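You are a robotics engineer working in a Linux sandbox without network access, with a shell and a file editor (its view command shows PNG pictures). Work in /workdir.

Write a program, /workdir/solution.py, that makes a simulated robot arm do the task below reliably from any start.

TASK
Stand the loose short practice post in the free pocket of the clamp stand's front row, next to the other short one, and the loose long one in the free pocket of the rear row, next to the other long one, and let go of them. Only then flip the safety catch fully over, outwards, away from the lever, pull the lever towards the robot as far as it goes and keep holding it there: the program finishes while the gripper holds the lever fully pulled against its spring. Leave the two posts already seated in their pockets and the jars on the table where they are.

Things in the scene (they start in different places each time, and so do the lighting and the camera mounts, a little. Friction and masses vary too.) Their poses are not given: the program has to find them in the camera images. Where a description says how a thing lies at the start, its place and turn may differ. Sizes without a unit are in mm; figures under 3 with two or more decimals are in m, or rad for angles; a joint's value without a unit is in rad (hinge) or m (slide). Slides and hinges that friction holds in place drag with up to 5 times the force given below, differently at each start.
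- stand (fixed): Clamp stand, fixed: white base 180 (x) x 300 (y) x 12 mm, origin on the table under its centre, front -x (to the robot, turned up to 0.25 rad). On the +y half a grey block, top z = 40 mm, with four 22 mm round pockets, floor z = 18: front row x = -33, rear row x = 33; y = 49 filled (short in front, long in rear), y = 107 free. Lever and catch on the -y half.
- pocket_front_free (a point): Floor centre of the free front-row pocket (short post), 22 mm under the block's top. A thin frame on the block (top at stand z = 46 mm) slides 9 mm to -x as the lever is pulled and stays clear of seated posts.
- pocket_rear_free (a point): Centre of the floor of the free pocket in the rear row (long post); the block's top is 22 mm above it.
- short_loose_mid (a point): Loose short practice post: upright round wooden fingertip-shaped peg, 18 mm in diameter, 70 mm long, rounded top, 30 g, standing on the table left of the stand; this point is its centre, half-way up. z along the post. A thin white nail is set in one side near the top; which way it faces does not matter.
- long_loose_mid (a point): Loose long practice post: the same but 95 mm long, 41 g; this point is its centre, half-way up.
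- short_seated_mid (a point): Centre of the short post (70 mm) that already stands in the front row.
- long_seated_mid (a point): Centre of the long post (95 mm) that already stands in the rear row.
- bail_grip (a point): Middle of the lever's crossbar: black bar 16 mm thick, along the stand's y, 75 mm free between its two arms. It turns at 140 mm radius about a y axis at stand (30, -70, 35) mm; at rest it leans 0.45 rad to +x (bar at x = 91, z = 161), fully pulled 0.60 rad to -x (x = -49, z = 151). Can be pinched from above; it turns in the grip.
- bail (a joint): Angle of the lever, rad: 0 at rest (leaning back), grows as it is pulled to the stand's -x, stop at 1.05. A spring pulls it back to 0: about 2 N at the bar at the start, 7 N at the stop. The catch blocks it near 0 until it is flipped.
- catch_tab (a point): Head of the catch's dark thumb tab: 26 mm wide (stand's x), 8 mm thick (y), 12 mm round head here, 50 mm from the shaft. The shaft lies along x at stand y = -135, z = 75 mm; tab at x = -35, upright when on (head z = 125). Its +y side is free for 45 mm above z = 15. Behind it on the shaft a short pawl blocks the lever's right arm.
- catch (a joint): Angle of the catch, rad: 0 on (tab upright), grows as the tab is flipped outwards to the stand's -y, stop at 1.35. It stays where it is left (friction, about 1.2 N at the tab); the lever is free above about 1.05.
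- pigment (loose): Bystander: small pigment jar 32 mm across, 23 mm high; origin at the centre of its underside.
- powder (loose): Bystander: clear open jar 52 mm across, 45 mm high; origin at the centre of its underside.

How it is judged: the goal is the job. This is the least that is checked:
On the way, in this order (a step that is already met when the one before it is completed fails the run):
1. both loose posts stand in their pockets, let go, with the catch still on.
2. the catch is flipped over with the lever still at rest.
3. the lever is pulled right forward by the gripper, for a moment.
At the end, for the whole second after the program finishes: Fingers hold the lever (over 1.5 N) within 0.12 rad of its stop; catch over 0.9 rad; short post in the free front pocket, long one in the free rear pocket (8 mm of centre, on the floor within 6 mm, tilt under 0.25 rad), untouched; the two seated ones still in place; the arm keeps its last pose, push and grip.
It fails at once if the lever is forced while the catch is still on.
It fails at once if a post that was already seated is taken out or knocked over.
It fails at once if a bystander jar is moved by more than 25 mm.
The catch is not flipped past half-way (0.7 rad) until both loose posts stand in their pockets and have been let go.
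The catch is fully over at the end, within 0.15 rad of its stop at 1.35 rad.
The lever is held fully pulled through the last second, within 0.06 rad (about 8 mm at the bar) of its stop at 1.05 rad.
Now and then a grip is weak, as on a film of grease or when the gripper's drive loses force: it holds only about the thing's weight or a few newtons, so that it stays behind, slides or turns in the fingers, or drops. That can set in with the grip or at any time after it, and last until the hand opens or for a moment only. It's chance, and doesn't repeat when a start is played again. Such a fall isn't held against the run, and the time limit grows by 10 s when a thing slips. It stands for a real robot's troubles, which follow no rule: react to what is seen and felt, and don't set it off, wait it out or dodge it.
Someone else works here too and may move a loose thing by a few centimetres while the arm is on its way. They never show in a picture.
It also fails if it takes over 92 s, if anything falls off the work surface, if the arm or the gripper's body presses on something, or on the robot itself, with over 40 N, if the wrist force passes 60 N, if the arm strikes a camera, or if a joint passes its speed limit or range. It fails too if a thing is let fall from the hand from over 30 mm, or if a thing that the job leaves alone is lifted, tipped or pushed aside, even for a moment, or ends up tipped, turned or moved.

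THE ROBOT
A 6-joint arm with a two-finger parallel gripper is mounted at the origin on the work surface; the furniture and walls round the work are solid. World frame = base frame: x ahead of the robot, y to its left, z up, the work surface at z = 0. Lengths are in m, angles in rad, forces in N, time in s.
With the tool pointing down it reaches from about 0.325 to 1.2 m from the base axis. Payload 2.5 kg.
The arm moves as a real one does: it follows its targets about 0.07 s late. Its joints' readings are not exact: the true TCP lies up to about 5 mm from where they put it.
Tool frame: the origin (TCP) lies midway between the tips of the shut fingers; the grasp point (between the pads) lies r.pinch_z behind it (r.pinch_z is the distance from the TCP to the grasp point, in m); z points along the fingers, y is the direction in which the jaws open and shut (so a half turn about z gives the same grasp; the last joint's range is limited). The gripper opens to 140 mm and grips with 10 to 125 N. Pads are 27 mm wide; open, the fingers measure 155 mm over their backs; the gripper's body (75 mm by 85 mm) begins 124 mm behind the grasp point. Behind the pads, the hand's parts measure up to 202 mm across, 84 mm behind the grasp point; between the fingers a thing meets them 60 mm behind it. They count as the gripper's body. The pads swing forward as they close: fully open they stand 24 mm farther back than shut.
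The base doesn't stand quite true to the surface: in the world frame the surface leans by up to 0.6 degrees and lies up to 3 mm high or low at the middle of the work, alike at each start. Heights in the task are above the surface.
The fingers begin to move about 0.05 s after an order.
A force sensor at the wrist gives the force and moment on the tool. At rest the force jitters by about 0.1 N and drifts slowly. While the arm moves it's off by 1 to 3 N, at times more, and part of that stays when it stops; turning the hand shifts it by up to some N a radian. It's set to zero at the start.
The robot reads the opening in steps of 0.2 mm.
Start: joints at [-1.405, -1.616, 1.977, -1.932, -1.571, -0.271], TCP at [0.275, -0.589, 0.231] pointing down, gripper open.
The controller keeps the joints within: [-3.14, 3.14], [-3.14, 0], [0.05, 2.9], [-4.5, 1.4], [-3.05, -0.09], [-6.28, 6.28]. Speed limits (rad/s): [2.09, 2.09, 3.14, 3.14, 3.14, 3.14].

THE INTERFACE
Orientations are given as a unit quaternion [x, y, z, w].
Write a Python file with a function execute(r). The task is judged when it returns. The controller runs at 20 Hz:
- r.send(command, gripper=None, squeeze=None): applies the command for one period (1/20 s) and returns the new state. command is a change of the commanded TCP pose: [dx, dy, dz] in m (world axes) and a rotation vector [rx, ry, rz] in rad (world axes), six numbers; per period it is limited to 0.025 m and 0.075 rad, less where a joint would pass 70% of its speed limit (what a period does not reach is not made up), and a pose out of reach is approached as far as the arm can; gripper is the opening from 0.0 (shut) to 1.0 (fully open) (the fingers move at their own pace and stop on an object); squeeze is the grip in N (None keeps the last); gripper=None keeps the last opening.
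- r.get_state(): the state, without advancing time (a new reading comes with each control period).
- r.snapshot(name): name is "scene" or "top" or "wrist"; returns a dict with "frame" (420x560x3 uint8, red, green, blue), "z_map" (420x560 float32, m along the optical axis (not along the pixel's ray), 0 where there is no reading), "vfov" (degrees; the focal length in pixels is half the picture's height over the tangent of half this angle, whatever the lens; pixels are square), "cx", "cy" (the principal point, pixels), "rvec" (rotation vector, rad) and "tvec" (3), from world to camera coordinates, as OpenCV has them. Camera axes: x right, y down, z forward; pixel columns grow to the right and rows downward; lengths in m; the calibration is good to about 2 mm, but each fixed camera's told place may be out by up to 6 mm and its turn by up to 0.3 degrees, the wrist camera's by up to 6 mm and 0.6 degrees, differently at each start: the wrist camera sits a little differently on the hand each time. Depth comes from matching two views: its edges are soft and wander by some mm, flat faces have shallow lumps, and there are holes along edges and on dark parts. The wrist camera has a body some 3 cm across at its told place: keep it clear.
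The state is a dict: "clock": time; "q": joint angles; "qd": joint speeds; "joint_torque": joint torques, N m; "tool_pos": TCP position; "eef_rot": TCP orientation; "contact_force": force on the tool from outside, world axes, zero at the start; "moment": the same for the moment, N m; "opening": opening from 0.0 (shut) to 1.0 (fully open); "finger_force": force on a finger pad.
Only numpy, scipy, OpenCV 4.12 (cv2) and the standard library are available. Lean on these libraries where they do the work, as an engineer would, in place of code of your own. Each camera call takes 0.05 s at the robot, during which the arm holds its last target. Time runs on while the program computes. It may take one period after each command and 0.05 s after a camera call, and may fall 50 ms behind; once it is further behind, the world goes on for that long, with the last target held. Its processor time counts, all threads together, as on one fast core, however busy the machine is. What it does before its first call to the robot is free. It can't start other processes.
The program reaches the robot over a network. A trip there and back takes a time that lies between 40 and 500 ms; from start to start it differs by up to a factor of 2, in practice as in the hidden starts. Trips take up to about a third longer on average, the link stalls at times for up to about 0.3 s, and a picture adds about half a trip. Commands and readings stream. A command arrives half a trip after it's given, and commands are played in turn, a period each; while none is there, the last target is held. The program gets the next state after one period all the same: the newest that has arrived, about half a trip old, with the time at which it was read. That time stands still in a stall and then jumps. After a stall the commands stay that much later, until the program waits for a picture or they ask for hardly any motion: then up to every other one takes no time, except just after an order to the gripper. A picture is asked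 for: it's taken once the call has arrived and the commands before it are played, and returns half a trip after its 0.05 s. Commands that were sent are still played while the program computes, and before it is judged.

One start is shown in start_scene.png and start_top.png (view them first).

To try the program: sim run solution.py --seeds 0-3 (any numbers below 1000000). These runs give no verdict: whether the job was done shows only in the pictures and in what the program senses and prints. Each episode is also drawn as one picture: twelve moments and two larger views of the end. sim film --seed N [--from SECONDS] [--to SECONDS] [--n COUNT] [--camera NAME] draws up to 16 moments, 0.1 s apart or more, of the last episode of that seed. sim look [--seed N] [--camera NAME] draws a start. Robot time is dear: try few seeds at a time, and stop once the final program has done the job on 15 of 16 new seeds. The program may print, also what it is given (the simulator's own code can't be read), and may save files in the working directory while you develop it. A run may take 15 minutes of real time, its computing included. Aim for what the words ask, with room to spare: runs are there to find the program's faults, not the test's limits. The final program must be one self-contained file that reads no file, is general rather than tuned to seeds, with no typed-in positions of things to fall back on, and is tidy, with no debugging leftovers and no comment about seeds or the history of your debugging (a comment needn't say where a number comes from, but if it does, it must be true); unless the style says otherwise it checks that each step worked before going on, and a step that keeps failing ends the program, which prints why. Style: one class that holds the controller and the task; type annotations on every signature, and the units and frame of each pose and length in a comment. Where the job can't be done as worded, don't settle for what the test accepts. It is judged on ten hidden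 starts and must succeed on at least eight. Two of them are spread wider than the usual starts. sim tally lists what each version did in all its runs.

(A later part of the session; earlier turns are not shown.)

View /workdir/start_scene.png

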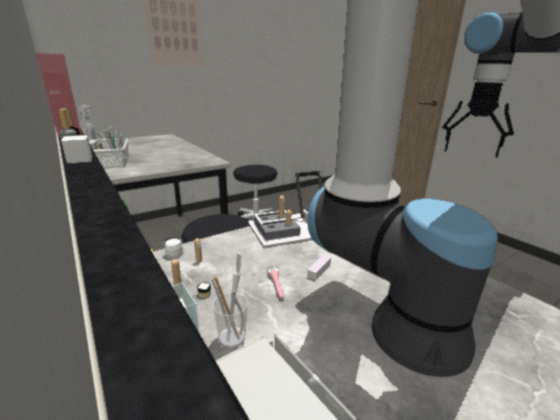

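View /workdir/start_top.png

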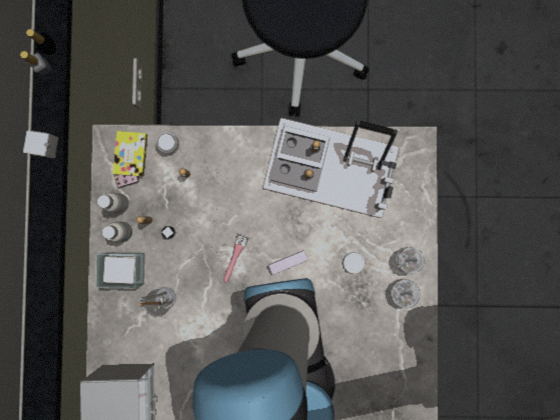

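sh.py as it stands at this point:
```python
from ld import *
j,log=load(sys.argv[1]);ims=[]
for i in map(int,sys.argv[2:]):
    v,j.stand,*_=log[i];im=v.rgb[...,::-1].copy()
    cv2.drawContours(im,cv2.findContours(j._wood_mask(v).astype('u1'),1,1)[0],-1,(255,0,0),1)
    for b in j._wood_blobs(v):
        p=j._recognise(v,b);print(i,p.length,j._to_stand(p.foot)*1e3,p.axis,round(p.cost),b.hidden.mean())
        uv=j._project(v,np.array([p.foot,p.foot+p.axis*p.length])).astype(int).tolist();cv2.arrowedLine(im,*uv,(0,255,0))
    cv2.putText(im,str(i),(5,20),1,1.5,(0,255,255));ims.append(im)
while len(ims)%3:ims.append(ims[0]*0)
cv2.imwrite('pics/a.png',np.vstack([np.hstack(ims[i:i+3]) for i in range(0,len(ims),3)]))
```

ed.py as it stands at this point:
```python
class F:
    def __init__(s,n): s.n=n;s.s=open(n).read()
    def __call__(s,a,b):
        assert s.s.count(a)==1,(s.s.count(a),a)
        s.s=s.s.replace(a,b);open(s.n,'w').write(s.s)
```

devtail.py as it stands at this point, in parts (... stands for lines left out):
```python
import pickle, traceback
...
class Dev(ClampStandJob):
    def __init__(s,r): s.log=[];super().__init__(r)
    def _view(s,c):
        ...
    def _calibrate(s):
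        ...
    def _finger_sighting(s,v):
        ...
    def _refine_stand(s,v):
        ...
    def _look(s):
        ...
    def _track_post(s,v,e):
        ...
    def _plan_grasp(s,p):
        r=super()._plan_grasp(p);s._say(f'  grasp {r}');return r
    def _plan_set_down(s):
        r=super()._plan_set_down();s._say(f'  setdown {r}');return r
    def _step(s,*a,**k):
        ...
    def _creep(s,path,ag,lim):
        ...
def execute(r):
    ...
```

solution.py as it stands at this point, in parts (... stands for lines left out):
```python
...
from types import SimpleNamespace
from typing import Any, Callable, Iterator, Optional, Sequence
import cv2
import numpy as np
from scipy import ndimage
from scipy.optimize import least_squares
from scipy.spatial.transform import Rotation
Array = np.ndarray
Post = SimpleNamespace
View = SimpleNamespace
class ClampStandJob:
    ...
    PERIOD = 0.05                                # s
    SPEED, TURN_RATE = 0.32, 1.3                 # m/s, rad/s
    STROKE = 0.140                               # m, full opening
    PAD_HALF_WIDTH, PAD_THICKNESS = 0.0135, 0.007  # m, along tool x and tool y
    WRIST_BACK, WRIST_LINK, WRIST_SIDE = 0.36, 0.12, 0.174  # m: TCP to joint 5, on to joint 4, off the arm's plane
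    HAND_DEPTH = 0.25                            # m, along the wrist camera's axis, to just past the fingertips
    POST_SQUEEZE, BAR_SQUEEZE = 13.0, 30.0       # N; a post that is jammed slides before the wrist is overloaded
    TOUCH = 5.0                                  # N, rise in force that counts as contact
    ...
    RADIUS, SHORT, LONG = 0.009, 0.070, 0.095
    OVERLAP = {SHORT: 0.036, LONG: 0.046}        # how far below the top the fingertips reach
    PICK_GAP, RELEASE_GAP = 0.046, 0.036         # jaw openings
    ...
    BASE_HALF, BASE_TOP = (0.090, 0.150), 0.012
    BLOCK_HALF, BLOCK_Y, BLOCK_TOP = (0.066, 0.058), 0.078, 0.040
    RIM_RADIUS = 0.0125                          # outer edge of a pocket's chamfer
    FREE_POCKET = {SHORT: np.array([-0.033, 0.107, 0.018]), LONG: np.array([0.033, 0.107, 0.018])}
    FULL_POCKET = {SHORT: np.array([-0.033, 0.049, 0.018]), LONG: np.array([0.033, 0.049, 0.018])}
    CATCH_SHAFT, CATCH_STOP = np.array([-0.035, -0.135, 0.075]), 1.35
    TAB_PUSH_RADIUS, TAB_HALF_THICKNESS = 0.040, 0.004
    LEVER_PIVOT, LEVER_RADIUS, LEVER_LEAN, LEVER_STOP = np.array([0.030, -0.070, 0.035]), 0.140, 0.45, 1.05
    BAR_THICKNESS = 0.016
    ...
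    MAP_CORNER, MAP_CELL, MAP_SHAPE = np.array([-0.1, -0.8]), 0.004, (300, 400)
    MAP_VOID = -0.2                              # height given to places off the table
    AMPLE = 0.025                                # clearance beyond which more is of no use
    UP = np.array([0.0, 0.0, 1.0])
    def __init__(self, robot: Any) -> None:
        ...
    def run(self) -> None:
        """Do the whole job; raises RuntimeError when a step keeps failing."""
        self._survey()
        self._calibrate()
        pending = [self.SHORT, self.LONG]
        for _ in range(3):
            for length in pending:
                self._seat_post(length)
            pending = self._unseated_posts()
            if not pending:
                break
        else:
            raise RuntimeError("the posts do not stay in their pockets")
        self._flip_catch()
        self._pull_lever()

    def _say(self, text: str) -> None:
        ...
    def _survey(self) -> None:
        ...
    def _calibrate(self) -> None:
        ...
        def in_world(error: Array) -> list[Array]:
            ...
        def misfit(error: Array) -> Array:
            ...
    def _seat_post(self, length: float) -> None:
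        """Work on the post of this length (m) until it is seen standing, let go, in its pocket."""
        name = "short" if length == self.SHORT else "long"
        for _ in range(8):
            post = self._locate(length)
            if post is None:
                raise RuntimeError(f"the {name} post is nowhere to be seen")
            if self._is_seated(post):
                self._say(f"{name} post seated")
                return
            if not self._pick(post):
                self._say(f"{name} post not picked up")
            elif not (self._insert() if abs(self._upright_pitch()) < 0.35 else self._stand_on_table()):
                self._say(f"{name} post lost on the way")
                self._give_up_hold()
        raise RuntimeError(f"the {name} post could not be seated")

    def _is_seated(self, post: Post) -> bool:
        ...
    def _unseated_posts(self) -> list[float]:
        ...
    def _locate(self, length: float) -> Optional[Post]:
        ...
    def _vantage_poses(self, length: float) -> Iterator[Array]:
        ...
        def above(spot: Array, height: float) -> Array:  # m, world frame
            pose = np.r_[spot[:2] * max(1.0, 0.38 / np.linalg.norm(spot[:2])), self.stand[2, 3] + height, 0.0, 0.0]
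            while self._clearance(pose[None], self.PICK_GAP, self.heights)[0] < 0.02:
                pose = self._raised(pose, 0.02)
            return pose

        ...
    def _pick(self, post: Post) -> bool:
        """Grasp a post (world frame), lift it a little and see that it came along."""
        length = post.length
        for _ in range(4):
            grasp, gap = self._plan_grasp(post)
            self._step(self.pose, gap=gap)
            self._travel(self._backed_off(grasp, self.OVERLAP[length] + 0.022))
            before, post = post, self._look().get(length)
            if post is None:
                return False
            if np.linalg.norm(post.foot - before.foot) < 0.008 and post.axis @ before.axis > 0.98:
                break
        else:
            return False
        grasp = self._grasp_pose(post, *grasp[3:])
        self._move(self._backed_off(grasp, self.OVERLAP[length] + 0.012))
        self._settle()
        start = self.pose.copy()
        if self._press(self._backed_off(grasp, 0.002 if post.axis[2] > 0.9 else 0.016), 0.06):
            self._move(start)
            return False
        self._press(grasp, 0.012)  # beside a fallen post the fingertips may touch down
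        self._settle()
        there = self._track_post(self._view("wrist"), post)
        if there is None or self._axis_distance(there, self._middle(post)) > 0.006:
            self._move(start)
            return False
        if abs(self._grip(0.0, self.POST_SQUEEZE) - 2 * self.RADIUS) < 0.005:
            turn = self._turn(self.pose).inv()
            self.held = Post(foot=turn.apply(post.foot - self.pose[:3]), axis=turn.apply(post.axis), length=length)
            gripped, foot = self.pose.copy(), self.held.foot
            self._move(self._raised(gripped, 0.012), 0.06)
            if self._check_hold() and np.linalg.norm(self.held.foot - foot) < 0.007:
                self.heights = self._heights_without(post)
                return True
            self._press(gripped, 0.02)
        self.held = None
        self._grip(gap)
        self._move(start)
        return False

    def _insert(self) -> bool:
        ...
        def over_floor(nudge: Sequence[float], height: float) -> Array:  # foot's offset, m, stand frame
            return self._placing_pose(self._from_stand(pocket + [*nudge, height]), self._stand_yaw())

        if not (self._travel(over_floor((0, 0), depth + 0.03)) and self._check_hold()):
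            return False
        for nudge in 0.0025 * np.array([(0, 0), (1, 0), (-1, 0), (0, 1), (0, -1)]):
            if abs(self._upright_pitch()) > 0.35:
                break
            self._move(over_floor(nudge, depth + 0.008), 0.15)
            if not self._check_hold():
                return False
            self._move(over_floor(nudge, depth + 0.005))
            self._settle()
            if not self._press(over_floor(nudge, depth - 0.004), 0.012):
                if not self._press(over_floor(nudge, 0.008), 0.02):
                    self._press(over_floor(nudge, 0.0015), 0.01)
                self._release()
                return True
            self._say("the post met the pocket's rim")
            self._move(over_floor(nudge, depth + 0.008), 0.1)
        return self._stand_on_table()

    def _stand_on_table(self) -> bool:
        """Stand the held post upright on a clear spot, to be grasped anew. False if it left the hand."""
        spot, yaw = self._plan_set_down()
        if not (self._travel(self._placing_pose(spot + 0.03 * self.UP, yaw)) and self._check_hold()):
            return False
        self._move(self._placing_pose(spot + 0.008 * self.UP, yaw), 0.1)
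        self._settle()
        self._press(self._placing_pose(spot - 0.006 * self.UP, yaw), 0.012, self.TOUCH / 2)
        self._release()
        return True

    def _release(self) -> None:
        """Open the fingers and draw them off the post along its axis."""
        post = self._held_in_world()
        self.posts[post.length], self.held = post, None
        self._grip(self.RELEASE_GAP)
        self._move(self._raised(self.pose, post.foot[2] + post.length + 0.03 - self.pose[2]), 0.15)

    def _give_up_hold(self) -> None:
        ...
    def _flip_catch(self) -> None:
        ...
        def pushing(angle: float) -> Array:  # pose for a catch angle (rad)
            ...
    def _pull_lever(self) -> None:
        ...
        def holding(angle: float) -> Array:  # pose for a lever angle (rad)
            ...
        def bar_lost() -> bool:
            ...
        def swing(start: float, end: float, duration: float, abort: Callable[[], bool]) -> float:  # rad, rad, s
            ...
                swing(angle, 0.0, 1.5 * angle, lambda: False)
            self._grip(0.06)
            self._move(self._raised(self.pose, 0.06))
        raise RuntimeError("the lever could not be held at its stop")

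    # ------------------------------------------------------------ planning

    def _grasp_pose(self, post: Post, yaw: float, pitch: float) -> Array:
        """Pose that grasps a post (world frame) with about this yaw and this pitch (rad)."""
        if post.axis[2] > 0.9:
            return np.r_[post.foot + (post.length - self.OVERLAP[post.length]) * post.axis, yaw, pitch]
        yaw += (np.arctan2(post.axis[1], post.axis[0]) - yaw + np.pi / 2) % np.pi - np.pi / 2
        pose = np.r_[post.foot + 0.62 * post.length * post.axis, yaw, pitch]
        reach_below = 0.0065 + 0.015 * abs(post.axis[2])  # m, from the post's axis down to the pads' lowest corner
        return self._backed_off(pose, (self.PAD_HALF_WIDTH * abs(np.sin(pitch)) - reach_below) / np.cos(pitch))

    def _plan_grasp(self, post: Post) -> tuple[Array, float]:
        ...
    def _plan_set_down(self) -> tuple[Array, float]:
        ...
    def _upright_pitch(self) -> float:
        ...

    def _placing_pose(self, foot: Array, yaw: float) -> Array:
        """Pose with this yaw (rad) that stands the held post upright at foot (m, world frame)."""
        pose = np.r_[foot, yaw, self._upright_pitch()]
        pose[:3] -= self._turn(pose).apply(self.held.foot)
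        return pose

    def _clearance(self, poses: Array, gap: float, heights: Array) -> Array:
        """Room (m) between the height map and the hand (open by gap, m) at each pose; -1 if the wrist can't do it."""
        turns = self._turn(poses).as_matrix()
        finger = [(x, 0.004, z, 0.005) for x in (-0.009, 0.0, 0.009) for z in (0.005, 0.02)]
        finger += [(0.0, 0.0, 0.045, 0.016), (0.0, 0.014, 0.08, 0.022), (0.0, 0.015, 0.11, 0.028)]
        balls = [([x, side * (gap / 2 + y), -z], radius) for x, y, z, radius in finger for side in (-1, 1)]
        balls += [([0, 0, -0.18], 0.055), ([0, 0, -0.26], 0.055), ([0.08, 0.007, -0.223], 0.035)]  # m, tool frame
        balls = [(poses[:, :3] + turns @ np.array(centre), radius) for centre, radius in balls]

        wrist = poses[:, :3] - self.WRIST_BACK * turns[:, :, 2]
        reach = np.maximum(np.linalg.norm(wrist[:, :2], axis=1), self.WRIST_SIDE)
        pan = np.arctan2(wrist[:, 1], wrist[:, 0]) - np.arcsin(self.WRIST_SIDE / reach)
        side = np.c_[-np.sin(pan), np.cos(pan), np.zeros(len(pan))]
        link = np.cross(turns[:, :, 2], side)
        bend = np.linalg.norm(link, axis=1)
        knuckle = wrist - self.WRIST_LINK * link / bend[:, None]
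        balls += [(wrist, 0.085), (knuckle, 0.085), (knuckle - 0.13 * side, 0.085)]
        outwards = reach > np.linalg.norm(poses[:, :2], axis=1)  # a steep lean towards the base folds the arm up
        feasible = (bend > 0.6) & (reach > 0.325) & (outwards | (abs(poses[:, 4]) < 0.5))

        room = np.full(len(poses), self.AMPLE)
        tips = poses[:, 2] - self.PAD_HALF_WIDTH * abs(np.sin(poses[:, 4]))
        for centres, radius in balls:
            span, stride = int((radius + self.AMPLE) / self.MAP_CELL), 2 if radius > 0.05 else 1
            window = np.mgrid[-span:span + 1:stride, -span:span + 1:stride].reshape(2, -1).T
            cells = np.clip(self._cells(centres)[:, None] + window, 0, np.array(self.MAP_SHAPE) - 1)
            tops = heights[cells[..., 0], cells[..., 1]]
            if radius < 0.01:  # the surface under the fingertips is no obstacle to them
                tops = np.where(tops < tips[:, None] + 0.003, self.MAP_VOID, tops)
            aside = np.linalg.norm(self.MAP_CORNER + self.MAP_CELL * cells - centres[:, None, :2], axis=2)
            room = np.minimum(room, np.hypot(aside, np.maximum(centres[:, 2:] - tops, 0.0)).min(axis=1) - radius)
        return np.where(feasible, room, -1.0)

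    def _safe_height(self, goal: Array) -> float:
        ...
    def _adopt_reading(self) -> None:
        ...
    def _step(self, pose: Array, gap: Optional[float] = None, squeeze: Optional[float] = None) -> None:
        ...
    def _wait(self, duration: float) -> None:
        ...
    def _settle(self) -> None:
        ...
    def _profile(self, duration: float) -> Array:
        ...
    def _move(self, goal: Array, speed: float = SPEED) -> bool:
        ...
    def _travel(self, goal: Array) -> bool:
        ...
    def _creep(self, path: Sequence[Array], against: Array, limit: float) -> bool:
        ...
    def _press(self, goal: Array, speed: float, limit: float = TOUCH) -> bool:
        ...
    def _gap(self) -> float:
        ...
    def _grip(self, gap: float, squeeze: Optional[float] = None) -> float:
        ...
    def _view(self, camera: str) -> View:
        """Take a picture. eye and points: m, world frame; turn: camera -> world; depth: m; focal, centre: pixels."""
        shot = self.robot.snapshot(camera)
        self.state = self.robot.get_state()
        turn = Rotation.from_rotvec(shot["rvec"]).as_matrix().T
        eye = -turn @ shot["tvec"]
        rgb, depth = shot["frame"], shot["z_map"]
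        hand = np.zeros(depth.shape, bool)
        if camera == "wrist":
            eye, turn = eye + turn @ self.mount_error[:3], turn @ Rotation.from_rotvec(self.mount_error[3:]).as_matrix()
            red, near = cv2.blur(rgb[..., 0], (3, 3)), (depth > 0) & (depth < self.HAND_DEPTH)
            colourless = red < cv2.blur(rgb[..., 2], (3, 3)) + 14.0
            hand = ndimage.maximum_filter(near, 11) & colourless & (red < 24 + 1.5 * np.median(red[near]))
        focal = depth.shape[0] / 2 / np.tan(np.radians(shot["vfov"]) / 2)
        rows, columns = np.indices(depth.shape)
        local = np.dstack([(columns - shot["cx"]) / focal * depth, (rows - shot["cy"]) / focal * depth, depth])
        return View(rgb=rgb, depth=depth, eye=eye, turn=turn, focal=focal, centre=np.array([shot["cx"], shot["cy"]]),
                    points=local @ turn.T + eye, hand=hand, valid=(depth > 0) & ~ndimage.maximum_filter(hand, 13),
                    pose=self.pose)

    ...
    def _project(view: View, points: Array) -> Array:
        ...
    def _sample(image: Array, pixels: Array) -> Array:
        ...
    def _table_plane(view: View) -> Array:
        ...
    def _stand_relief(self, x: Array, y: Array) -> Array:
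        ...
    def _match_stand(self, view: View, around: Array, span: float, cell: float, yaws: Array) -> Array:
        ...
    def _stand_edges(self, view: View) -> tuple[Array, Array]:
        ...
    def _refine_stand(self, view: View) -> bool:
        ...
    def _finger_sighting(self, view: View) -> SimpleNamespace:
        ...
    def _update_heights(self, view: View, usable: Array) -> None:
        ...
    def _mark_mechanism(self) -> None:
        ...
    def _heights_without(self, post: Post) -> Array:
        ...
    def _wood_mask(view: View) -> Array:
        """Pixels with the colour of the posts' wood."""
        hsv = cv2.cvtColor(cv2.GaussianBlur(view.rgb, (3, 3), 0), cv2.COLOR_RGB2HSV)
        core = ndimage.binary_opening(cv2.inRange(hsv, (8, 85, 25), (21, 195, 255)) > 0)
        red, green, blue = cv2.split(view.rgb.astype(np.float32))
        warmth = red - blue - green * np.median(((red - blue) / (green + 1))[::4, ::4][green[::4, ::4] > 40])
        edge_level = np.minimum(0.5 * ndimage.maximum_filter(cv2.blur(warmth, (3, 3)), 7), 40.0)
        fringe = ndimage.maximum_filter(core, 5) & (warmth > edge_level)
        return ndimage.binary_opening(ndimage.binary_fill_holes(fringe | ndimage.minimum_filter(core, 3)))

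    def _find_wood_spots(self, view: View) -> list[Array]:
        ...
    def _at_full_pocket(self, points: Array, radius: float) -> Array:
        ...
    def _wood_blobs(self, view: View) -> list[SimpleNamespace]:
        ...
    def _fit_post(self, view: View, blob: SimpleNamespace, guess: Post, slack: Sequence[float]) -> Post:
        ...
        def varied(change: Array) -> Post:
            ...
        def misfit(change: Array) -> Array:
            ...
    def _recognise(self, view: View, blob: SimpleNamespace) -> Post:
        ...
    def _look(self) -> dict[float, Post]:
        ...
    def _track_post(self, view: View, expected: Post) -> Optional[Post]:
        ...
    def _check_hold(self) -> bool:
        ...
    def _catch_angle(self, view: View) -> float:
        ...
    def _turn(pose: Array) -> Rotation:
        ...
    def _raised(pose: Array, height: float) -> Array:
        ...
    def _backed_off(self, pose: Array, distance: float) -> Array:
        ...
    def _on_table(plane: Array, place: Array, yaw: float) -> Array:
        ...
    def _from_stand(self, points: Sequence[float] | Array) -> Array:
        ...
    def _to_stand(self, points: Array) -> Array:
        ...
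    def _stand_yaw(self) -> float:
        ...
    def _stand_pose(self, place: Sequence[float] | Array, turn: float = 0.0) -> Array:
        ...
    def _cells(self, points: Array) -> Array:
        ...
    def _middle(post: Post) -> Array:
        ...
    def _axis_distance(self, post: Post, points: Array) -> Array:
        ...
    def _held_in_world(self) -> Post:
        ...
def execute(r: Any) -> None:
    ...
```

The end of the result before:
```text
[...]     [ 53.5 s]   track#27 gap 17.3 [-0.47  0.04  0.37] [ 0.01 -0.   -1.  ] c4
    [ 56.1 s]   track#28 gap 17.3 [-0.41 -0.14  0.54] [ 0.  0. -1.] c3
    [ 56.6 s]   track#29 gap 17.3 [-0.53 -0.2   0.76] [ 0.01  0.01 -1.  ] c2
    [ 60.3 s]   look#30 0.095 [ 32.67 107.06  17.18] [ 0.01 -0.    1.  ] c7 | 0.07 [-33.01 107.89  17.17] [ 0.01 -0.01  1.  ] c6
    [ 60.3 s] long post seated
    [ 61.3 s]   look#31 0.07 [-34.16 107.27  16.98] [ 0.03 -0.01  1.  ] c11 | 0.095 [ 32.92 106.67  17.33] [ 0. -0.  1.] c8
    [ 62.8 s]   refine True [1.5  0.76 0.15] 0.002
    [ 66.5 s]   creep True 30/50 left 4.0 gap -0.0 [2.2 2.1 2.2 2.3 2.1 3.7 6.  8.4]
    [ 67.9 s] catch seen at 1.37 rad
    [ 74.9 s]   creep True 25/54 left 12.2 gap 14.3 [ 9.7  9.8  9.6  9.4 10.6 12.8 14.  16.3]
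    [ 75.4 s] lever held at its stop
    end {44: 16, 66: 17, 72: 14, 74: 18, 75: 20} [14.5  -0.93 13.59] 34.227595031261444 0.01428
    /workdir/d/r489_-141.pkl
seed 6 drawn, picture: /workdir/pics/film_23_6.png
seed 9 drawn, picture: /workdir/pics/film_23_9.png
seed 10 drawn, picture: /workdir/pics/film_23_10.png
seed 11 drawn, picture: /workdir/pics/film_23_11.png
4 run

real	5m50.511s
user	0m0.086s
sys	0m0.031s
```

```bash
cd /workdir; python3 sh.py d/r534_-76.pkl 4 8 9; cp pics/a.png pics/b.png; python3 sh.py d/r538_-84.pkl 8 9 11; cp pics/a.png pics/c.png;  python3 sh.py d/r497_-58.pkl 9 14 15; python3 -c "
import cv2,numpy as np;cv2.imwrite('pics/a.png',np.vstack([cv2.imread(f'pics/{n}.png') for n in 'bca']))"
```

View /workdir/pics/a.png

```text
4 0.095 [ 36.4866 204.3349  -0.3374] [ 0.0029 -0.0033  1.    ] 7 0.375
8 0.07 [-133.0431  302.8434   10.2426] [ 0.0032 -0.0029  1.    ] 25 0.34375
9 0.07 [-28.9572 234.5782   7.1548] [ 0.6933 -0.719   0.0482] 19 0.0
9 0.095 [ 37.9869 204.1454  -0.2225] [ 0.0025 -0.0053  1.    ] 48 0.0
9 0.07 [-259.8209  151.1957    8.8175] [-0.1167 -0.993  -0.0193] 7 0.5
9 0.095 [-223.944   344.9206    0.7772] [ 0.0023 -0.0029  1.    ] 14 0.4375
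11 0.07 [-260.6577  150.2283    8.0193] [-0.109  -0.9939 -0.0191] 23 0.0
11 0.095 [-224.2706  344.8354   -0.5849] [ 0.003  -0.0029  1.    ] 8 0.0
9 0.07 [-16.9362 206.1549   6.5122] [-0.082  -0.96    0.2678] 11 0.0
14 0.095 [-115.2892  230.8697    1.0109] [ 0.0037 -0.0037  1.    ] 10 0.46875
14 0.07 [ 70.8111 205.3682   1.0562] [ 0.0037 -0.0036  1.    ] 4 1.0
15 0.095 [-115.6416  231.4203   -0.3754] [ 0.0038 -0.0034  1.    ] 5 0.5
15 0.07 [ 70.1625 205.9462  -0.3619] [ 0.0049 -0.0038  1.    ] 35 0.0
```

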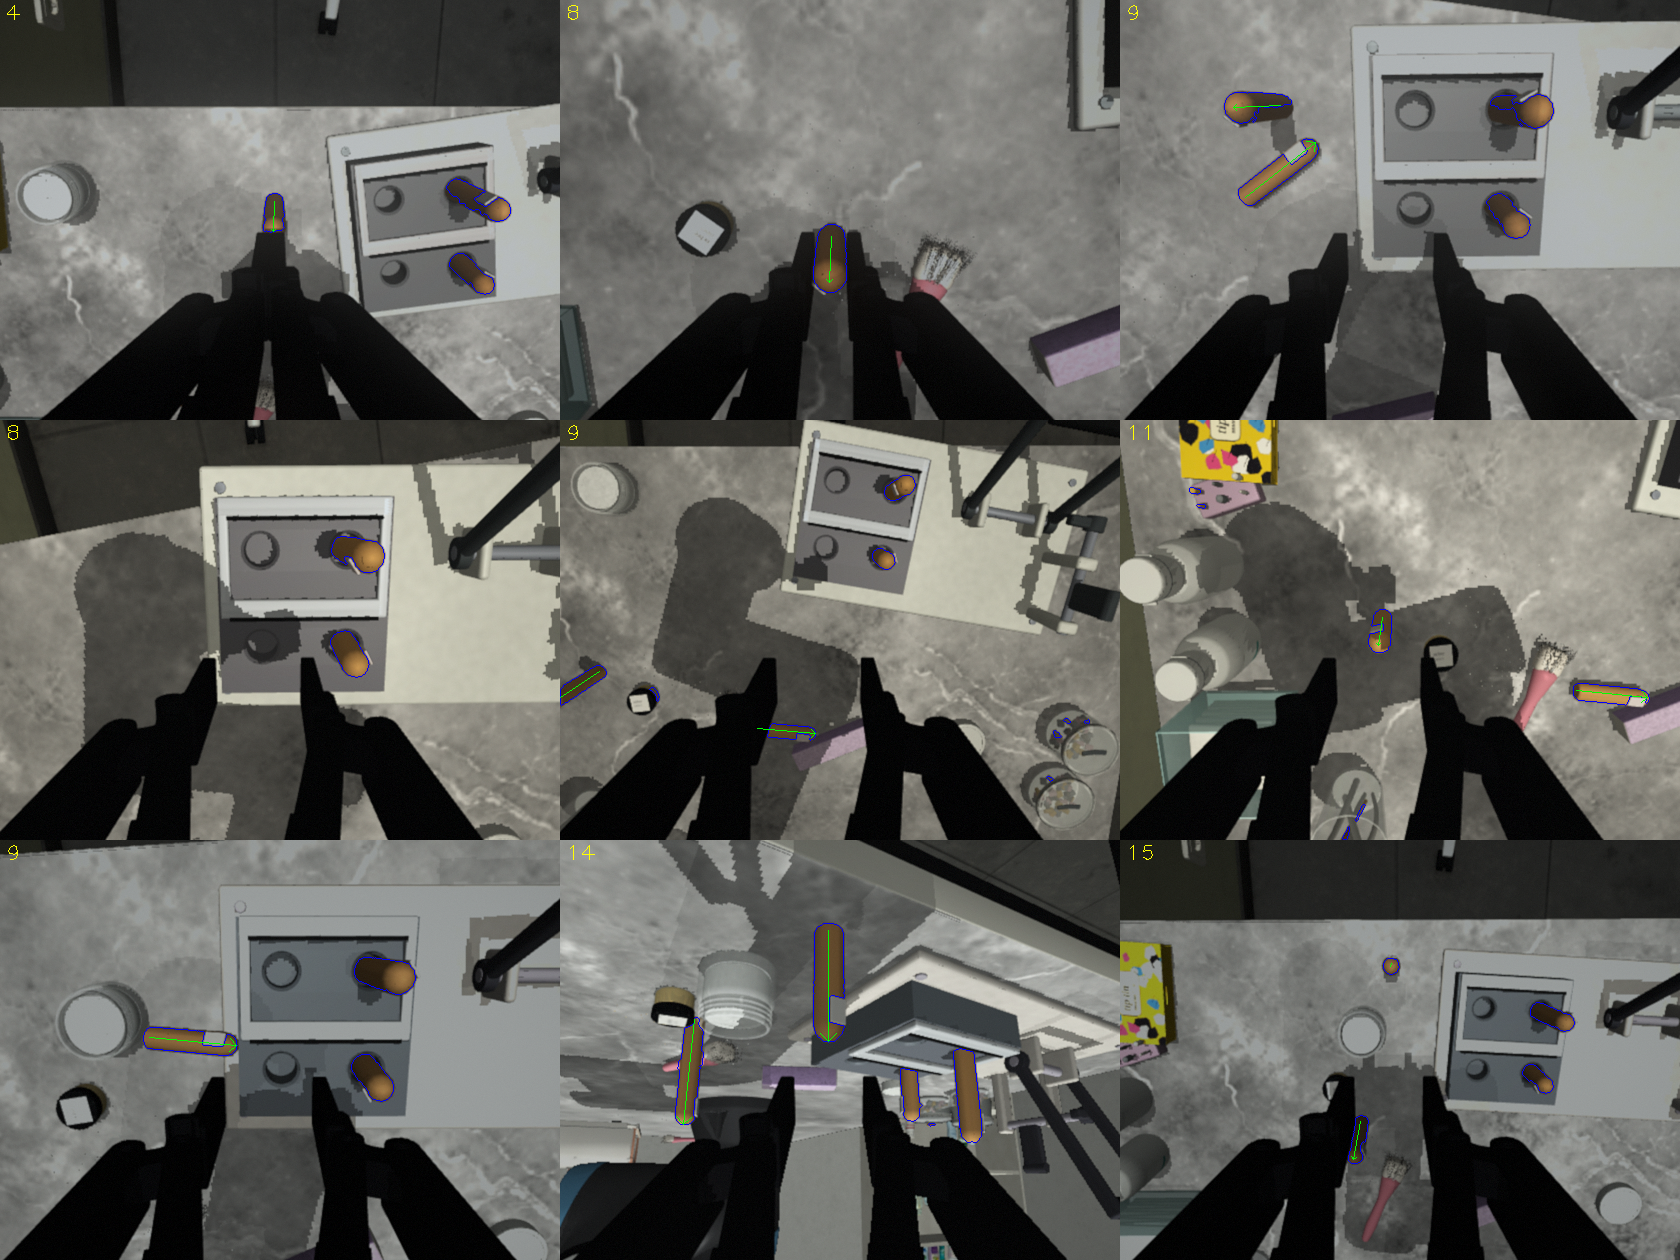

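```bash
cd /workdir; python3 - <<'E'
from ed import F
rep=F('solution.py')
def between(a,b,new):
    s=rep.s;i=s.index(a);rep(s[i:s.index(b,i)],new)
rep("""            hand = ndimage.maximum_filter(near, 11) & colourless & (red < 24 + 1.5 * np.median(red[near]))
""","""            shade = np.median(red[-100:][near[-100:]])  # what is near at the picture's lower edge is the hand
            hand = ndimage.maximum_filter(near, 11) & colourless & (red < 26 + 2.0 * shade)
""")
rep("""        hsv = cv2.cvtColor(cv2.GaussianBlur(view.rgb, (3, 3), 0), cv2.COLOR_RGB2HSV)
        core = ndimage.binary_opening(cv2.inRange(hsv, (8, 85, 25), (21, 195, 255)) > 0)
""","""        hsv = cv2.cvtColor(cv2.blur(view.rgb, (3, 3)), cv2.COLOR_RGB2HSV)
        core = ndimage.binary_opening(cv2.inRange(hsv, (8, 85, 14), (21, 195, 255)) > 0)
""")
rep("""            pose = np.r_[spot[:2] * max(1.0, 0.38 / np.linalg.norm(spot[:2])), self.stand[2, 3] + height, 0.0, 0.0]
""","""            place = spot[:2] - [0.02, 0.0]  # so that the fingers don't hide the spot
            pose = np.r_[place * max(1.0, 0.36 / np.linalg.norm(place)), self.stand[2, 3] + height, 0.0, 0.0]
""")
rep('raise RuntimeError("the posts do not stay in their pockets")','raise RuntimeError("the posts could not both be brought into their pockets")')
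rep('''until it is seen standing, let go, in its pocket."""''','''until it is seen standing, let go, in its pocket, or is boxed in."""''')
rep("""            if not self._pick(post):
""","""            if self._plan_grasp(post) is None:
                self._say(f"no room for the hand at the {name} post; leaving it for now")
                return
            if not self._pick(post):
""")
rep("""            grasp, gap = self._plan_grasp(post)
""","""            plan = self._plan_grasp(post)
            if plan is None:
                return False
            grasp, share, gap = plan
""")
rep("self._grasp_pose(post, *grasp[3:])","self._grasp_pose(post, *grasp[3:], share)")
between("    def _stand_on_table","    def _release",'''    def _put_on_table(self) -> bool:
        """Put the held post on a clear spot, upright if possible, to be grasped anew. False if it left the hand."""
        for lying in (False, True):
            plan = self._plan_set_down(lying)
            if plan is not None:
                break
        else:
            raise RuntimeError("there is no clear spot on which to put the post down")

        def over_spot(height: float) -> Array:  # m, above the table
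            return self._placing_pose(plan[0] + height * self.UP, plan[1], lying)

        if not (self._travel(over_spot(0.03)) and self._check_hold()):
            return False
        self._move(over_spot(0.008), 0.1)
        self._settle()
        self._press(over_spot(-0.006), 0.012, self.TOUCH / 2)
        self._release()
        return True

''')
rep.s=rep.s.replace("_stand_on_table","_put_on_table")
between("    def _grasp_pose","    def _clearance",'''    def _grasp_pose(self, post: Post, yaw: float, pitch: float, share: float) -> Array:
        """Pose that grasps a post (world frame) with about this yaw and this pitch (rad): a standing one over its
        top, a fallen one at this share of its length from the foot."""
        if post.axis[2] > 0.9:
            return np.r_[post.foot + (post.length - self.OVERLAP[post.length]) * post.axis, yaw, pitch]
        yaw += (np.arctan2(post.axis[1], post.axis[0]) - yaw + np.pi / 2) % np.pi - np.pi / 2
        pose = np.r_[post.foot + share * post.length * post.axis, yaw, pitch]
        reach_below = 0.006 + 0.015 * abs(post.axis[2])  # m, from the post's axis down to the pads' lowest corner
        return self._backed_off(pose, (self.PAD_HALF_WIDTH * abs(np.sin(pitch)) - reach_below) / np.cos(pitch))

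    def _plan_grasp(self, post: Post) -> Optional[tuple[Array, float, float]]:
        """The grasp of a post (world frame) with most room: pose, share of the length, opening (m) to come in with."""
        tilt = np.arccos(post.axis[2])
        if tilt < 0.1:
            options = np.array([(yaw, 0.0, 0.62) for yaw in np.radians(np.arange(-120, 91, 10))])
        else:
            # Leaning the hand towards the post's top leaves less leaning to do when the post is stood up.
            heading = np.arctan2(post.axis[1], post.axis[0])
            options = np.array([(heading + half_turns * np.pi, min(lean, tilt) * (-1) ** half_turns, share)
                                for half_turns in (-1, 0, 1) if abs(heading + half_turns * np.pi) < 3.3
                                for lean in (-0.3, 0.0, 0.15, 0.3, 0.45) for share in (0.2, 0.35, 0.5, 0.62, 0.75)])
        poses = np.array([self._grasp_pose(post, *option) for option in options])
        lean = -self._turn(poses).apply(self.UP) @ post.axis
        effort = 0.002 * (abs(poses[:, 3] - self.pose[3]) + abs(poses[:, 3] - self._stand_yaw()))
        effort += 0.08 * abs(options[:, 2] - 0.62) - 0.04 * lean
        heights = self._heights_without(post)
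        for gap, wanted in ((self.PICK_GAP, 0.006), (self.RELEASE_GAP, 0.004), (0.028, 0.002), (0.025, -0.003)):
            room = self._clearance(poses, gap, heights)
            if room.max() > wanted:
                best = np.argmax(np.where(room > wanted, room - effort, -np.inf))
                return poses[best], options[best, 2], gap
        return None

    def _plan_set_down(self, lying: bool) -> Optional[tuple[Array, float]]:
        """A clear spot on the table (m, world frame) and a yaw (rad) for putting the held post down."""
        bare = abs(ndimage.median_filter(self.heights, 3) - self.stand[2, 3]) < 0.009
        free = ndimage.distance_transform_edt(bare)[::5, ::5] * self.MAP_CELL
        needed = self.held.length / 2 + 0.01 if lying else 0.04
        spots = self.MAP_CORNER + 5 * self.MAP_CELL * np.argwhere(free > needed)
        spots = spots[np.linalg.norm(spots, axis=1) > 0.39]
        spots = spots[np.argsort(np.linalg.norm(spots - self.pose[:2], axis=1))[:60]]
        if not len(spots):
            return None
        normal = self.stand[:3, 2]
        spots = np.c_[spots, (self.stand[:3, 3] @ normal - spots @ normal[:2]) / normal[2]]
        yaws = np.radians(np.arange(-180, 181, 30))
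        if lying:  # with its top away from the robot, the way the hand can lean
            yaws = yaws[np.cos(yaws) * self.held.axis[0] > 0.1]
        offsets = [self._placing_pose(np.zeros(3), yaw, lying) for yaw in yaws]
        poses = np.array([offset + [*spot, 0.0, 0.0] for spot in spots for offset in offsets])
        room = self._clearance(poses, self.RELEASE_GAP, self.heights) if len(poses) else np.zeros(1)
        if room.max() <= 0.005:
            return None
        effort = 0.02 * np.linalg.norm(poses[:, :2] - self.pose[:2], axis=1) + 0.002 * abs(poses[:, 3] - self.pose[3])
        best = np.argmax(np.where(room > 0.005, room - effort, -np.inf))
        return spots[best // len(yaws)], poses[best, 3]

    def _upright_pitch(self) -> float:
        """Tool pitch (rad) at which the held post is upright."""
        return float(np.arctan2(-self.held.axis[0], -self.held.axis[2]))

    def _placing_pose(self, spot: Array, yaw: float, lying: bool = False) -> Array:
        """Pose with this yaw (rad) that has the held post standing, or lying, on a spot (m, world frame)."""
        pitch, anchor = self._upright_pitch(), self.held.foot
        if lying:
            pitch, anchor = pitch - np.copysign(np.pi / 2, pitch), self._middle(self.held)
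        pose = np.r_[spot + lying * self.RADIUS * self.UP, yaw, pitch]
        pose[:3] -= self._turn(pose).apply(anchor)
        return pose

''')
rep("feasible = (bend > 0.6) & (reach > 0.325) & (outwards | (abs(poses[:, 4]) < 0.5))","feasible = (bend > 0.6) & (reach > 0.32) & (abs(poses[:, 4]) < np.where(outwards, 1.6, 0.5))")
rep=F('devtail.py')
rep("""    def _plan_set_down(s):
        r=super()._plan_set_down()""","""    def _plan_set_down(s,l):
        r=super()._plan_set_down(l)""")
E
python3 sh.py d/r534_-76.pkl 4 8 9
cat solution.py devtail.py inject.py > drop.py; time sim run drop.py --seeds 9,10,12,13 | grep -v 'refine\|tip'|uniq
```

```text
4 0.095 [ 36.4743 204.3395  -0.2644] [ 0.0028 -0.0033  1.    ] 7 0.375
8 0.07 [-133.2039  302.9239   10.9121] [ 0.0149 -0.0066  0.9999] 4 0.34375
9 0.07 [-28.9572 234.5782   7.1548] [ 0.6933 -0.719   0.0482] 19 0.0
9 0.095 [ 38.1051 204.6372  -0.2202] [ 0.0024 -0.0107  0.9999] 54 0.0
seed 9: ran (37.85 s, 1.55 s of it while the program computed)
  peaks (forces smoothed over 0.04 s; joint_speed as a share of its limit): {'wrist_N': 4.88, 'joint_speed': 0.5}; upsets: ['short_loose was moved 22 mm at 7.3 s']
  printed:
    [  5.4 s] mount [-2.58 -2.16  0.8  -5.75 -2.74 -1.71] stand [534.1  -76.92   1.59] 0.140
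    [  6.6 s]   look#4 0.095 [ 36.88 204.36  -0.55] [ 0. -0.  1.] c17
    [  7.9 s]   look#5 0.07 [-133.43  303.33   -0.95] [ 0. -0.  1.] c19
    [  7.9 s]   grasp (array([0.36, 0.2 , 0.04, 0.  , 0.  ]), np.float64(0.62), 0.046)
    [  9.1 s]   look#6 0.07 [-132.77  303.17   -0.64] [ 0. -0.  1.] c9
    [ 10.7 s]   track#7 gap 46.0 [-0.52  0.14  0.79] [ 0.02  0.01 -1.  ] c5
    [ 11.8 s]   track#8 gap 17.0 [-0.32  0.11  0.53] [ 0.01  0.   -1.  ] c4
    [ 12.8 s] INJECT DROP
    [ 13.4 s] short post lost on the way
    [ 13.9 s]   look#9 0.095 [ 38.07 204.3   -0.4 ] [ 0. -0.  1.] c44 | 0.07 [-28.82 231.69   6.99] [ 0.67 -0.75  0.05] c18
    [ 13.9 s]   grasp (array([ 0.48,  0.14,  0.  , -0.84,  0.  ]), np.float64(0.2), 0.046)
    [ 15.9 s]   look#10 
    [ 15.9 s] short post not picked up
    [ 16.2 s]   look#11 
    [ 17.9 s]   look#12 
    [ 19.2 s]   look#14 
    [ 19.9 s]   look#15 
    [ 22.6 s]   look#16 
    [ 25.0 s]   look#17 
    [ 28.2 s]   look#18 
    [ 31.4 s]   look#20 
    [ 32.2 s]   look#21 
    [ 34.9 s]   look#22 
    [ 36.5 s]   look#23 
    Traceback (most recent call last):
      File "/workdir/drop.py", line 1026, in execute
        try: j.run()
             ~~~~~^^
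      File "/workdir/drop.py", line 81, in run
        self._seat_post(length)
        ~~~~~~~~~~~~~~~^^^^^^^^
      File "/workdir/drop.py", line 145, in _seat_post
        raise RuntimeError(f"the {name} post is nowhere to be seen")
    RuntimeError: the short post is nowhere to be seen
    
    end 0 [-0.8   0.63  0.09] 0.0 0.046032
    /workdir/d/r534_-76.pkl
seed 10: ran (78.3 s, 1.76 s of it while the program computed)
  peaks (forces smoothed over 0.04 s; joint_speed as a share of its limit): {'wrist_N': 23.66, 'joint_speed': 0.52}
  printed:
    [  6.7 s] mount [ 2.53 -3.3  -2.56  0.55  3.96  0.53] stand [537.86 -84.94   0.87] -0.181
    [  8.0 s]   look#4 0.095 [-224.47  344.5    -0.44] [ 0. -0.  1.] c13 | 0.07 [-161.86  191.2    -0.64] [ 0. -0.  1.] c7
    [  8.0 s]   grasp (array([ 0.41,  0.13,  0.04, -0.17,  0.  ]), np.float64(0.62), 0.046)
    [  9.2 s]   look#5 0.07 [-161.44  191.03   -0.74] [ 0. -0.  1.] c8
    [ 10.8 s]   track#6 gap 46.0 [-0.15  0.1   0.6 ] [ 0.01  0.   -1.  ] c5
    [ 12.0 s]   track#7 gap 17.1 [-0.11 -0.01  0.54] [ 0.02  0.   -1.  ] c3
    [ 12.8 s] INJECT DROP
    [ 13.5 s] short post lost on the way
    [ 14.3 s]   look#8 
    [ 15.7 s]   look#9 
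    [ 17.4 s]   look#11 0.095 [-224.52  344.36   -0.55] [ 0. -0.  1.] c6
    [ 20.1 s]   look#12 
    [ 22.0 s]   look#13 0.095 [-225.71  344.37   -0.52] [ 0. -0.  1.] c8
    [ 24.2 s]   look#14 0.07 [-241.45   69.04    8.94] [ 0.45 -0.89 -0.02] c12
    [ 24.2 s]   grasp (array([ 0.34, -0.02,  0.01, -1.1 ,  0.45]), np.float64(0.75), 0.028)
    [ 27.0 s]   look#15 0.07 [-240.14   68.6     7.83] [ 0.46 -0.89  0.02] c5
    [ 29.6 s]   track#16 gap 28.1 [ 0.02 -0.08  0.56] [ 0.89 -0.   -0.45] c4
    [ 30.6 s]   track#17 gap 16.5 [-0.17 -0.04  0.84] [ 0.89 -0.   -0.46] c4
    [ 30.6 s]   setdown (array([ 0.4 , -0.02,  0.  ]), np.float64(-2.0943951023931953))
    [ 35.1 s]   track#18 gap 16.5 [-0.17 -0.13  0.91] [ 0.89 -0.   -0.46] c5
    [ 36.5 s]   creep True 15/24 left 5.2 gap 16.5 [ 0.1  0.  -0.2 -0.1 -0.1 -0.3  0.7 15. ]
    [ 37.6 s]   look#19 0.07 [-147.04   38.63    0.04] [ 0. -0.  1.] c8
    [ 37.6 s]   grasp (array([ 0.4 , -0.02,  0.04, -1.22,  0.  ]), np.float64(0.62), 0.046)
    [ 40.2 s]   look#20 0.07 [-146.31   40.48   -0.77] [ 0. -0.  1.] c14
    [ 41.8 s]   track#21 gap 46.0 [-0.38 -0.14  0.31] [ 0.01 -0.   -1.  ] c3
    [ 42.9 s]   track#22 gap 17.1 [-0.27 -0.1   0.39] [ 0.01 -0.   -1.  ] c3
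    [ 45.1 s]   track#23 gap 17.1 [-0.38 -0.01  0.66] [ 0.01  0.   -1.  ] c4
    [ 45.6 s]   track#24 gap 17.1 [-0.66 -0.04  1.19] [ 0.01  0.   -1.  ] c4
    [ 49.1 s]   look#25 0.07 [-33.43 107.21  17.24] [ 0.01 -0.    1.  ] c4
    [ 49.1 s] short post seated
    [ 50.8 s]   look#26 0.095 [-224.73  344.41   -0.56] [ 0. -0.  1.] c8
    [ 50.8 s]   grasp (array([ 0.38,  0.29,  0.05, -0.17,  0.  ]), np.float64(0.62), 0.046)
    [ 52.0 s]   look#27 0.095 [-224.5   344.44   -1.04] [ 0. -0.  1.] c8
    [ 53.7 s]   track#28 gap 46.0 [-0.1   0.04  0.53] [ 0.01  0.   -1.  ] c3
    [ 54.8 s]   track#29 gap 17.3 [0.15 0.01 0.3 ] [ 0.01 -0.   -1.  ] c5
    [ 57.7 s]   track#30 gap 17.3 [-0.1   0.05  0.61] [ 0.01 -0.   -1.  ] c3
    [ 58.3 s]   track#31 gap 17.3 [-0.07  0.07  0.63] [ 0.01 -0.   -1.  ] c2
    [ 62.0 s]   look#32 0.07 [-35.37 107.38  17.69] [ 0.04 -0.01  1.  ] c7 | 0.095 [ 32.61 107.27  17.42] [ 0.01 -0.    1.  ] c6
    [ 62.0 s] long post seated
    [ 63.0 s]   look#33 0.07 [-33.91 107.29  17.51] [ 0.01 -0.01  1.  ] c10 | 0.095 [ 32.9  106.81  17.82] [ 0. -0.  1.] c6
    [ 68.3 s]   creep True 24/50 left 5.2 gap -0.0 [ 6.9  7.   6.9  6.8  6.8  6.8 10.1 12.6]
    [ 69.6 s] catch seen at 1.36 rad
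    [ 76.5 s]   creep True 25/54 left 12.2 gap 14.3 [10.9 10.8 11.1 11.2 11.1 13.8 15.5 17.2]
    [ 77.0 s] lever held at its stop
    end {36: 25, 68: 15, 73: 18, 74: 16, 75: 12, 76: 20} [14.56 -2.16 13.28] 34.24784928560257 0.01428
    /workdir/d/r539_-83.pkl
seed 12: ran (67.84 s, 1.76 s of it while the program computed)
  peaks (forces smoothed over 0.04 s; joint_speed as a share of its limit): {'wrist_N': 21.32, 'joint_speed': 0.5}
  printed:
    [  6.3 s] mount [-0.59 -0.26  3.61 -1.13  1.96 -4.22] stand [460.26   5.05   0.37] -0.160
    [  7.5 s]   look#4 0.095 [ 25.93 212.39  -0.39] [ 0.01 -0.01  1.  ] c11 | 0.07 [ 15.96 344.52  -0.13] [ 0.01 -0.01  1.  ] c10
    [  7.5 s]   grasp (array([0.53, 0.34, 0.04, 0.  , 0.  ]), np.float64(0.62), 0.046)
    [  9.1 s]   look#5 0.07 [ 15.82 343.88  -0.81] [ 0.01 -0.01  1.  ] c8 | 0.095 [ 25.64 211.09  -0.99] [ 0.01 -0.01  1.  ] c7
    [ 10.9 s]   track#6 gap 46.0 [-0.06  0.3   0.18] [ 0.02  0.01 -1.  ] c4
    [ 12.0 s]   track#7 gap 17.0 [-0.09 -0.05 -0.03] [ 0.02  0.   -1.  ] c3
    [ 13.0 s] INJECT DROP
    [ 13.8 s] short post lost on the way
    [ 14.4 s]   look#8 0.07 [ -4.76 239.77   7.92] [-0.29 -0.96  0.01] c13 | 0.095 [ 26.63 212.38  -0.2 ] [ 0.01 -0.01  1.  ] c10
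    [ 14.4 s]   grasp (array([ 0.48,  0.19,  0.01,  1.27, -0.45]), np.float64(0.75), 0.046)
    [ 17.4 s]   look#9 0.07 [ -3.84 238.83   6.38] [-0.29 -0.95  0.04] c14 | 0.095 [ 27.51 211.61  -0.28] [ 0.   -0.01  1.  ] c8
    [ 20.0 s]   track#10 gap 46.0 [0.1  0.39 0.03] [-0.89  0.   -0.46] c12
    [ 21.2 s]   track#11 gap 16.5 [ 0.18  0.46 -0.03] [-0.89 -0.02 -0.46] c8
    [ 21.2 s]   setdown (array([0.58, 0.18, 0.  ]), np.float64(0.5235987755982988))
    [ 25.9 s]   track#12 gap 16.5 [ 0.36  0.28 -0.23] [-0.89 -0.01 -0.46] c6
    [ 27.2 s]   creep True 12/24 left 7.0 gap 16.5 [0.4 0.5 0.  0.5 0.1 0.3 0.4 5.1]
    [ 28.5 s]   look#13 0.07 [ 91.86 191.95   2.07] [ 0.01 -0.01  1.  ] c13 | 0.095 [ 25.05 211.39   2.26] [ 0.01 -0.01  1.  ] c13
    [ 28.5 s]   grasp (array([0.58, 0.18, 0.04, 0.35, 0.  ]), np.float64(0.62), 0.046)
    [ 30.6 s]   look#14 0.07 [ 92.85 193.66  -0.2 ] [ 0.01 -0.01  1.  ] c8
    [ 32.3 s]   track#15 gap 46.0 [-0.3   0.4   0.05] [ 0.02  0.01 -1.  ] c4
    [ 33.7 s]   track#16 gap 17.1 [-0.13  0.02 -0.15] [ 0.02 -0.   -1.  ] c3
    [ 36.0 s]   track#17 gap 17.1 [-0.28 -0.01  0.27] [ 0.01 -0.   -1.  ] c4
    [ 36.5 s]   track#18 gap 17.1 [-0.36  0.04  0.15] [ 0.01 -0.   -1.  ] c3
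    [ 40.2 s]   look#19 0.095 [ 27.13 212.51  -0.03] [ 0.   -0.01  1.  ] c9 | 0.07 [-33.63 106.83  17.81] [ 0.02 -0.01  1.  ] c3
    [ 40.2 s] short post seated
    [ 41.3 s]   look#20 0.095 [ 25.98 212.4   -0.57] [ 0.01 -0.01  1.  ] c10 | 0.07 [-34.13 106.77  17.64] [-0.01 -0.01  1.  ] c5
    [ 41.3 s]   grasp (array([0.52, 0.21, 0.05, 0.  , 0.  ]), np.float64(0.62), 0.046)
    [ 42.5 s]   look#21 0.095 [ 26.31 212.09  -0.29] [ 0.01 -0.01  1.  ] c8
    [ 44.4 s]   track#22 gap 46.0 [0.06 0.23 0.38] [ 0.01  0.01 -1.  ] c4
    [ 45.5 s]   track#23 gap 17.3 [0.11 0.06 0.19] [ 0.01  0.   -1.  ] c3
    [ 47.4 s]   track#24 gap 17.3 [-0.07  0.08  0.31] [ 0.01  0.   -1.  ] c2
    [ 48.0 s]   track#25 gap 17.3 [-0.16  0.06  0.42] [ 0.01  0.   -1.  ] c3
    [ 51.7 s]   look#26 0.07 [-35.45 107.34  17.74] [ 0.03 -0.01  1.  ] c6 | 0.095 [ 32.44 107.3   18.05] [ 0.01 -0.01  1.  ] c3
    [ 51.7 s] long post seated
    [ 52.7 s]   look#27 0.095 [ 33.33 106.51  18.28] [ 0.   -0.01  1.  ] c7 | 0.07 [-33.92 107.31  17.57] [ 0.02 -0.01  1.  ] c6
    [ 57.6 s]   creep True 23/50 left 5.4 gap -0.0 [ 6.9  7.1  6.8  6.9  6.8  6.9 10.  12.4]
    [ 58.9 s] catch seen at 1.35 rad
    [ 66.0 s]   creep True 26/54 left 11.8 gap 14.3 [10.9 10.8 10.5 10.7 11.3 13.5 15.1 16.9]
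    [ 66.5 s] lever held at its stop
    end {27: 14, 57: 17, 63: 18, 64: 13, 65: 16, 66: 21} [15.72 -0.72 13.82] 34.13607358932495 0.01428
    /workdir/d/r461_6.pkl
seed 13: ran (82.82 s, 2.03 s of it while the program computed)
  peaks (forces smoothed over 0.04 s; joint_speed as a share of its limit): {'wrist_N': 24.54, 'joint_speed': 0.57}; upsets: ['short_loose was moved 32 mm at 3.0 s']
  printed:
    [  5.7 s] mount [-2.97 -2.18  2.19 -4.94 -5.34 -2.53] stand [532.84 -13.87   3.58] -0.126
    [  7.0 s]   look#4 0.095 [-128.21  224.81   -1.33] [ 0. -0.  1.] c14 | 0.07 [-120.41  280.94   -1.01] [ 0. -0.  1.] c8
    [  7.0 s]   grasp (array([0.45, 0.28, 0.04, 0.87, 0.  ]), np.float64(0.62), 0.046)
    [  8.9 s]   look#5 0.07 [-120.58  281.21   -1.51] [ 0. -0.  1.] c14
    [ 10.5 s]   track#6 gap 46.0 [-0.31  0.21  0.7 ] [ 0.01  0.   -1.  ] c2
    [ 11.6 s]   track#7 gap 17.0 [-0.18  0.25  0.54] [ 0.01 -0.   -1.  ] c3
    [ 12.6 s] INJECT DROP
    [ 13.3 s] short post lost on the way
    [ 13.8 s]   look#8 0.07 [-60.86 246.49   7.28] [ 0.64 -0.77  0.02] c12
    [ 13.8 s]   grasp (array([ 0.53,  0.21,  0.01, -0.88, -0.3 ]), np.float64(0.5), 0.025)
    [ 16.2 s]   look#9 0.07 [-60.64 247.28   7.29] [ 0.63 -0.77 -0.02] c14
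    [ 18.8 s]   track#10 gap 25.0 [-0.49 -0.11  0.57] [0.96 0.   0.29] c5
    [ 19.8 s]   track#11 gap 16.8 [-0.07  0.44  0.37] [ 0.95 -0.01  0.3 ] c8
    [ 19.8 s]   setdown None
    [ 19.8 s]   setdown (array([0.52, 0.3 , 0.  ]), np.float64(-0.5235987755982988))
    [ 23.5 s]   track#12 gap 16.8 [0.03 0.71 0.44] [ 0.95 -0.01  0.31] c9
    [ 25.3 s]   creep True 20/24 left 2.3 gap 16.8 [-0.7 -0.6 -0.4 -0.6 -0.4 -0.6  0.   4.4]
    [ 26.8 s]   look#13 0.07 [-84.01 323.71   7.65] [ 0.87 -0.5  -0.02] c18
    [ 26.8 s]   grasp (array([ 0.53,  0.3 ,  0.01, -0.52,  0.3 ]), np.float64(0.62), 0.046)
    [ 29.0 s]   look#14 0.07 [-83.3  323.37   6.7 ] [ 0.86 -0.51  0.02] c9
    [ 31.6 s]   track#15 gap 46.0 [0.19 0.09 0.48] [ 0.95 -0.   -0.32] c7
    [ 32.7 s]   track#16 gap 16.6 [0.17 0.12 0.65] [ 0.95 -0.   -0.32] c5
    [ 32.7 s]   setdown (array([0.52, 0.32, 0.  ]), np.float64(-3.141592653589793))
    [ 38.2 s]   track#17 gap 16.6 [0.28 0.04 0.73] [ 0.95 -0.   -0.32] c5
    [ 39.9 s]   creep True 20/24 left 3.5 gap 16.6 [-2.3 -2.1 -1.9 -2.  -1.9 -1.8 -1.9  7.8]
    [ 41.2 s]   look#18 0.095 [-127.64  224.63    2.02] [ 0. -0.  1.] c15 | 0.07 [-54.37 329.47  -0.03] [ 0. -0.  1.] c13
    [ 41.2 s]   grasp (array([ 0.52,  0.32,  0.04, -1.22,  0.  ]), np.float64(0.62), 0.046)
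    [ 44.8 s]   look#19 0.07 [-54.32 330.18  -1.68] [ 0. -0.  1.] c13 | 0.095 [-128.43  225.13   -1.91] [ 0. -0.  1.] c12
    [ 46.4 s]   track#20 gap 46.0 [-0.37 -0.22  0.28] [ 0.02 -0.   -1.  ] c3
    [ 47.5 s]   track#21 gap 17.0 [-0.4  -0.27  0.21] [ 0.02  0.   -1.  ] c3
    [ 49.5 s]   track#22 gap 17.0 [-0.38 -0.06  0.23] [ 0.02  0.   -1.  ] c3
    [ 50.1 s]   track#23 gap 17.0 [-0.57 -0.12  0.36] [ 0.02  0.   -1.  ] c2
    [ 53.6 s]   look#24 0.07 [-34.11 107.2   16.5 ] [ 0.02 -0.01  1.  ] c10
    [ 53.6 s] short post seated
    [ 54.9 s]   look#25 0.095 [-128.06  224.82   -1.19] [ 0. -0.  1.] c10 | 0.07 [-34.35 106.33  17.08] [0.   0.02 1.  ] c8
    [ 54.9 s]   grasp (array([0.43, 0.23, 0.05, 0.17, 0.  ]), np.float64(0.62), 0.046)
    [ 56.0 s]   look#26 0.095 [-127.9   224.81   -1.66] [ 0. -0.  1.] c10 | 0.07 [-34.03 105.08  16.63] [0.01 0.03 1.  ] c6
    [ 57.9 s]   track#27 gap 46.0 [-0.21  0.2   0.5 ] [ 0.01  0.   -1.  ] c3
    [ 59.0 s]   track#28 gap 17.3 [-0.1   0.13  0.37] [ 0.01  0.   -1.  ] c3
    [ 61.4 s]   track#29 gap 17.3 [-0.25  0.14  0.6 ] [ 0.01  0.   -1.  ] c2
    [ 61.9 s]   track#30 gap 17.3 [-0.38  0.17  0.62] [ 0.01  0.   -1.  ] c2
    [ 66.0 s]   look#31 0.095 [ 32.52 107.25  16.93] [ 0.01 -0.01  1.  ] c7 | 0.07 [-33.62 107.6   17.11] [ 0.02 -0.01  1.  ] c5
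    [ 66.0 s] long post seated
    [ 67.0 s]   look#32 0.095 [ 33.13 106.48  17.07] [ 0. -0.  1.] c6 | 0.07 [-32.51 107.    17.4 ] [-0.   -0.01  1.  ] c5
    [ 72.7 s]   creep True 35/50 left 3.0 gap 0.0 [2.8 2.5 2.4 2.5 2.4 4.4 6.5 9. ]
    [ 74.0 s] catch seen at 1.36 rad
    [ 81.0 s]   creep True 27/54 left 12.2 gap 14.1 [10.3 10.6 10.3 10.6 11.8 13.8 15.3 17. ]
    [ 81.5 s] lever held at its stop
    end {25: 15, 39: 21, 40: 25, 72: 13, 78: 16, 79: 13, 80: 17, 81: 21} [14.95 -5.82 14.66] 33.67513868937817 0.014112
    /workdir/d/r533_-14.pkl
seed 9 drawn, picture: /workdir/pics/film_27_9.png
seed 10 drawn, picture: /workdir/pics/film_27_10.png
seed 12 drawn, picture: /workdir/pics/film_27_12.png
seed 13 drawn, picture: /workdir/pics/film_27_13.png
4 run

real	5m50.226s
user	0m0.092s
sys	0m0.038s
```

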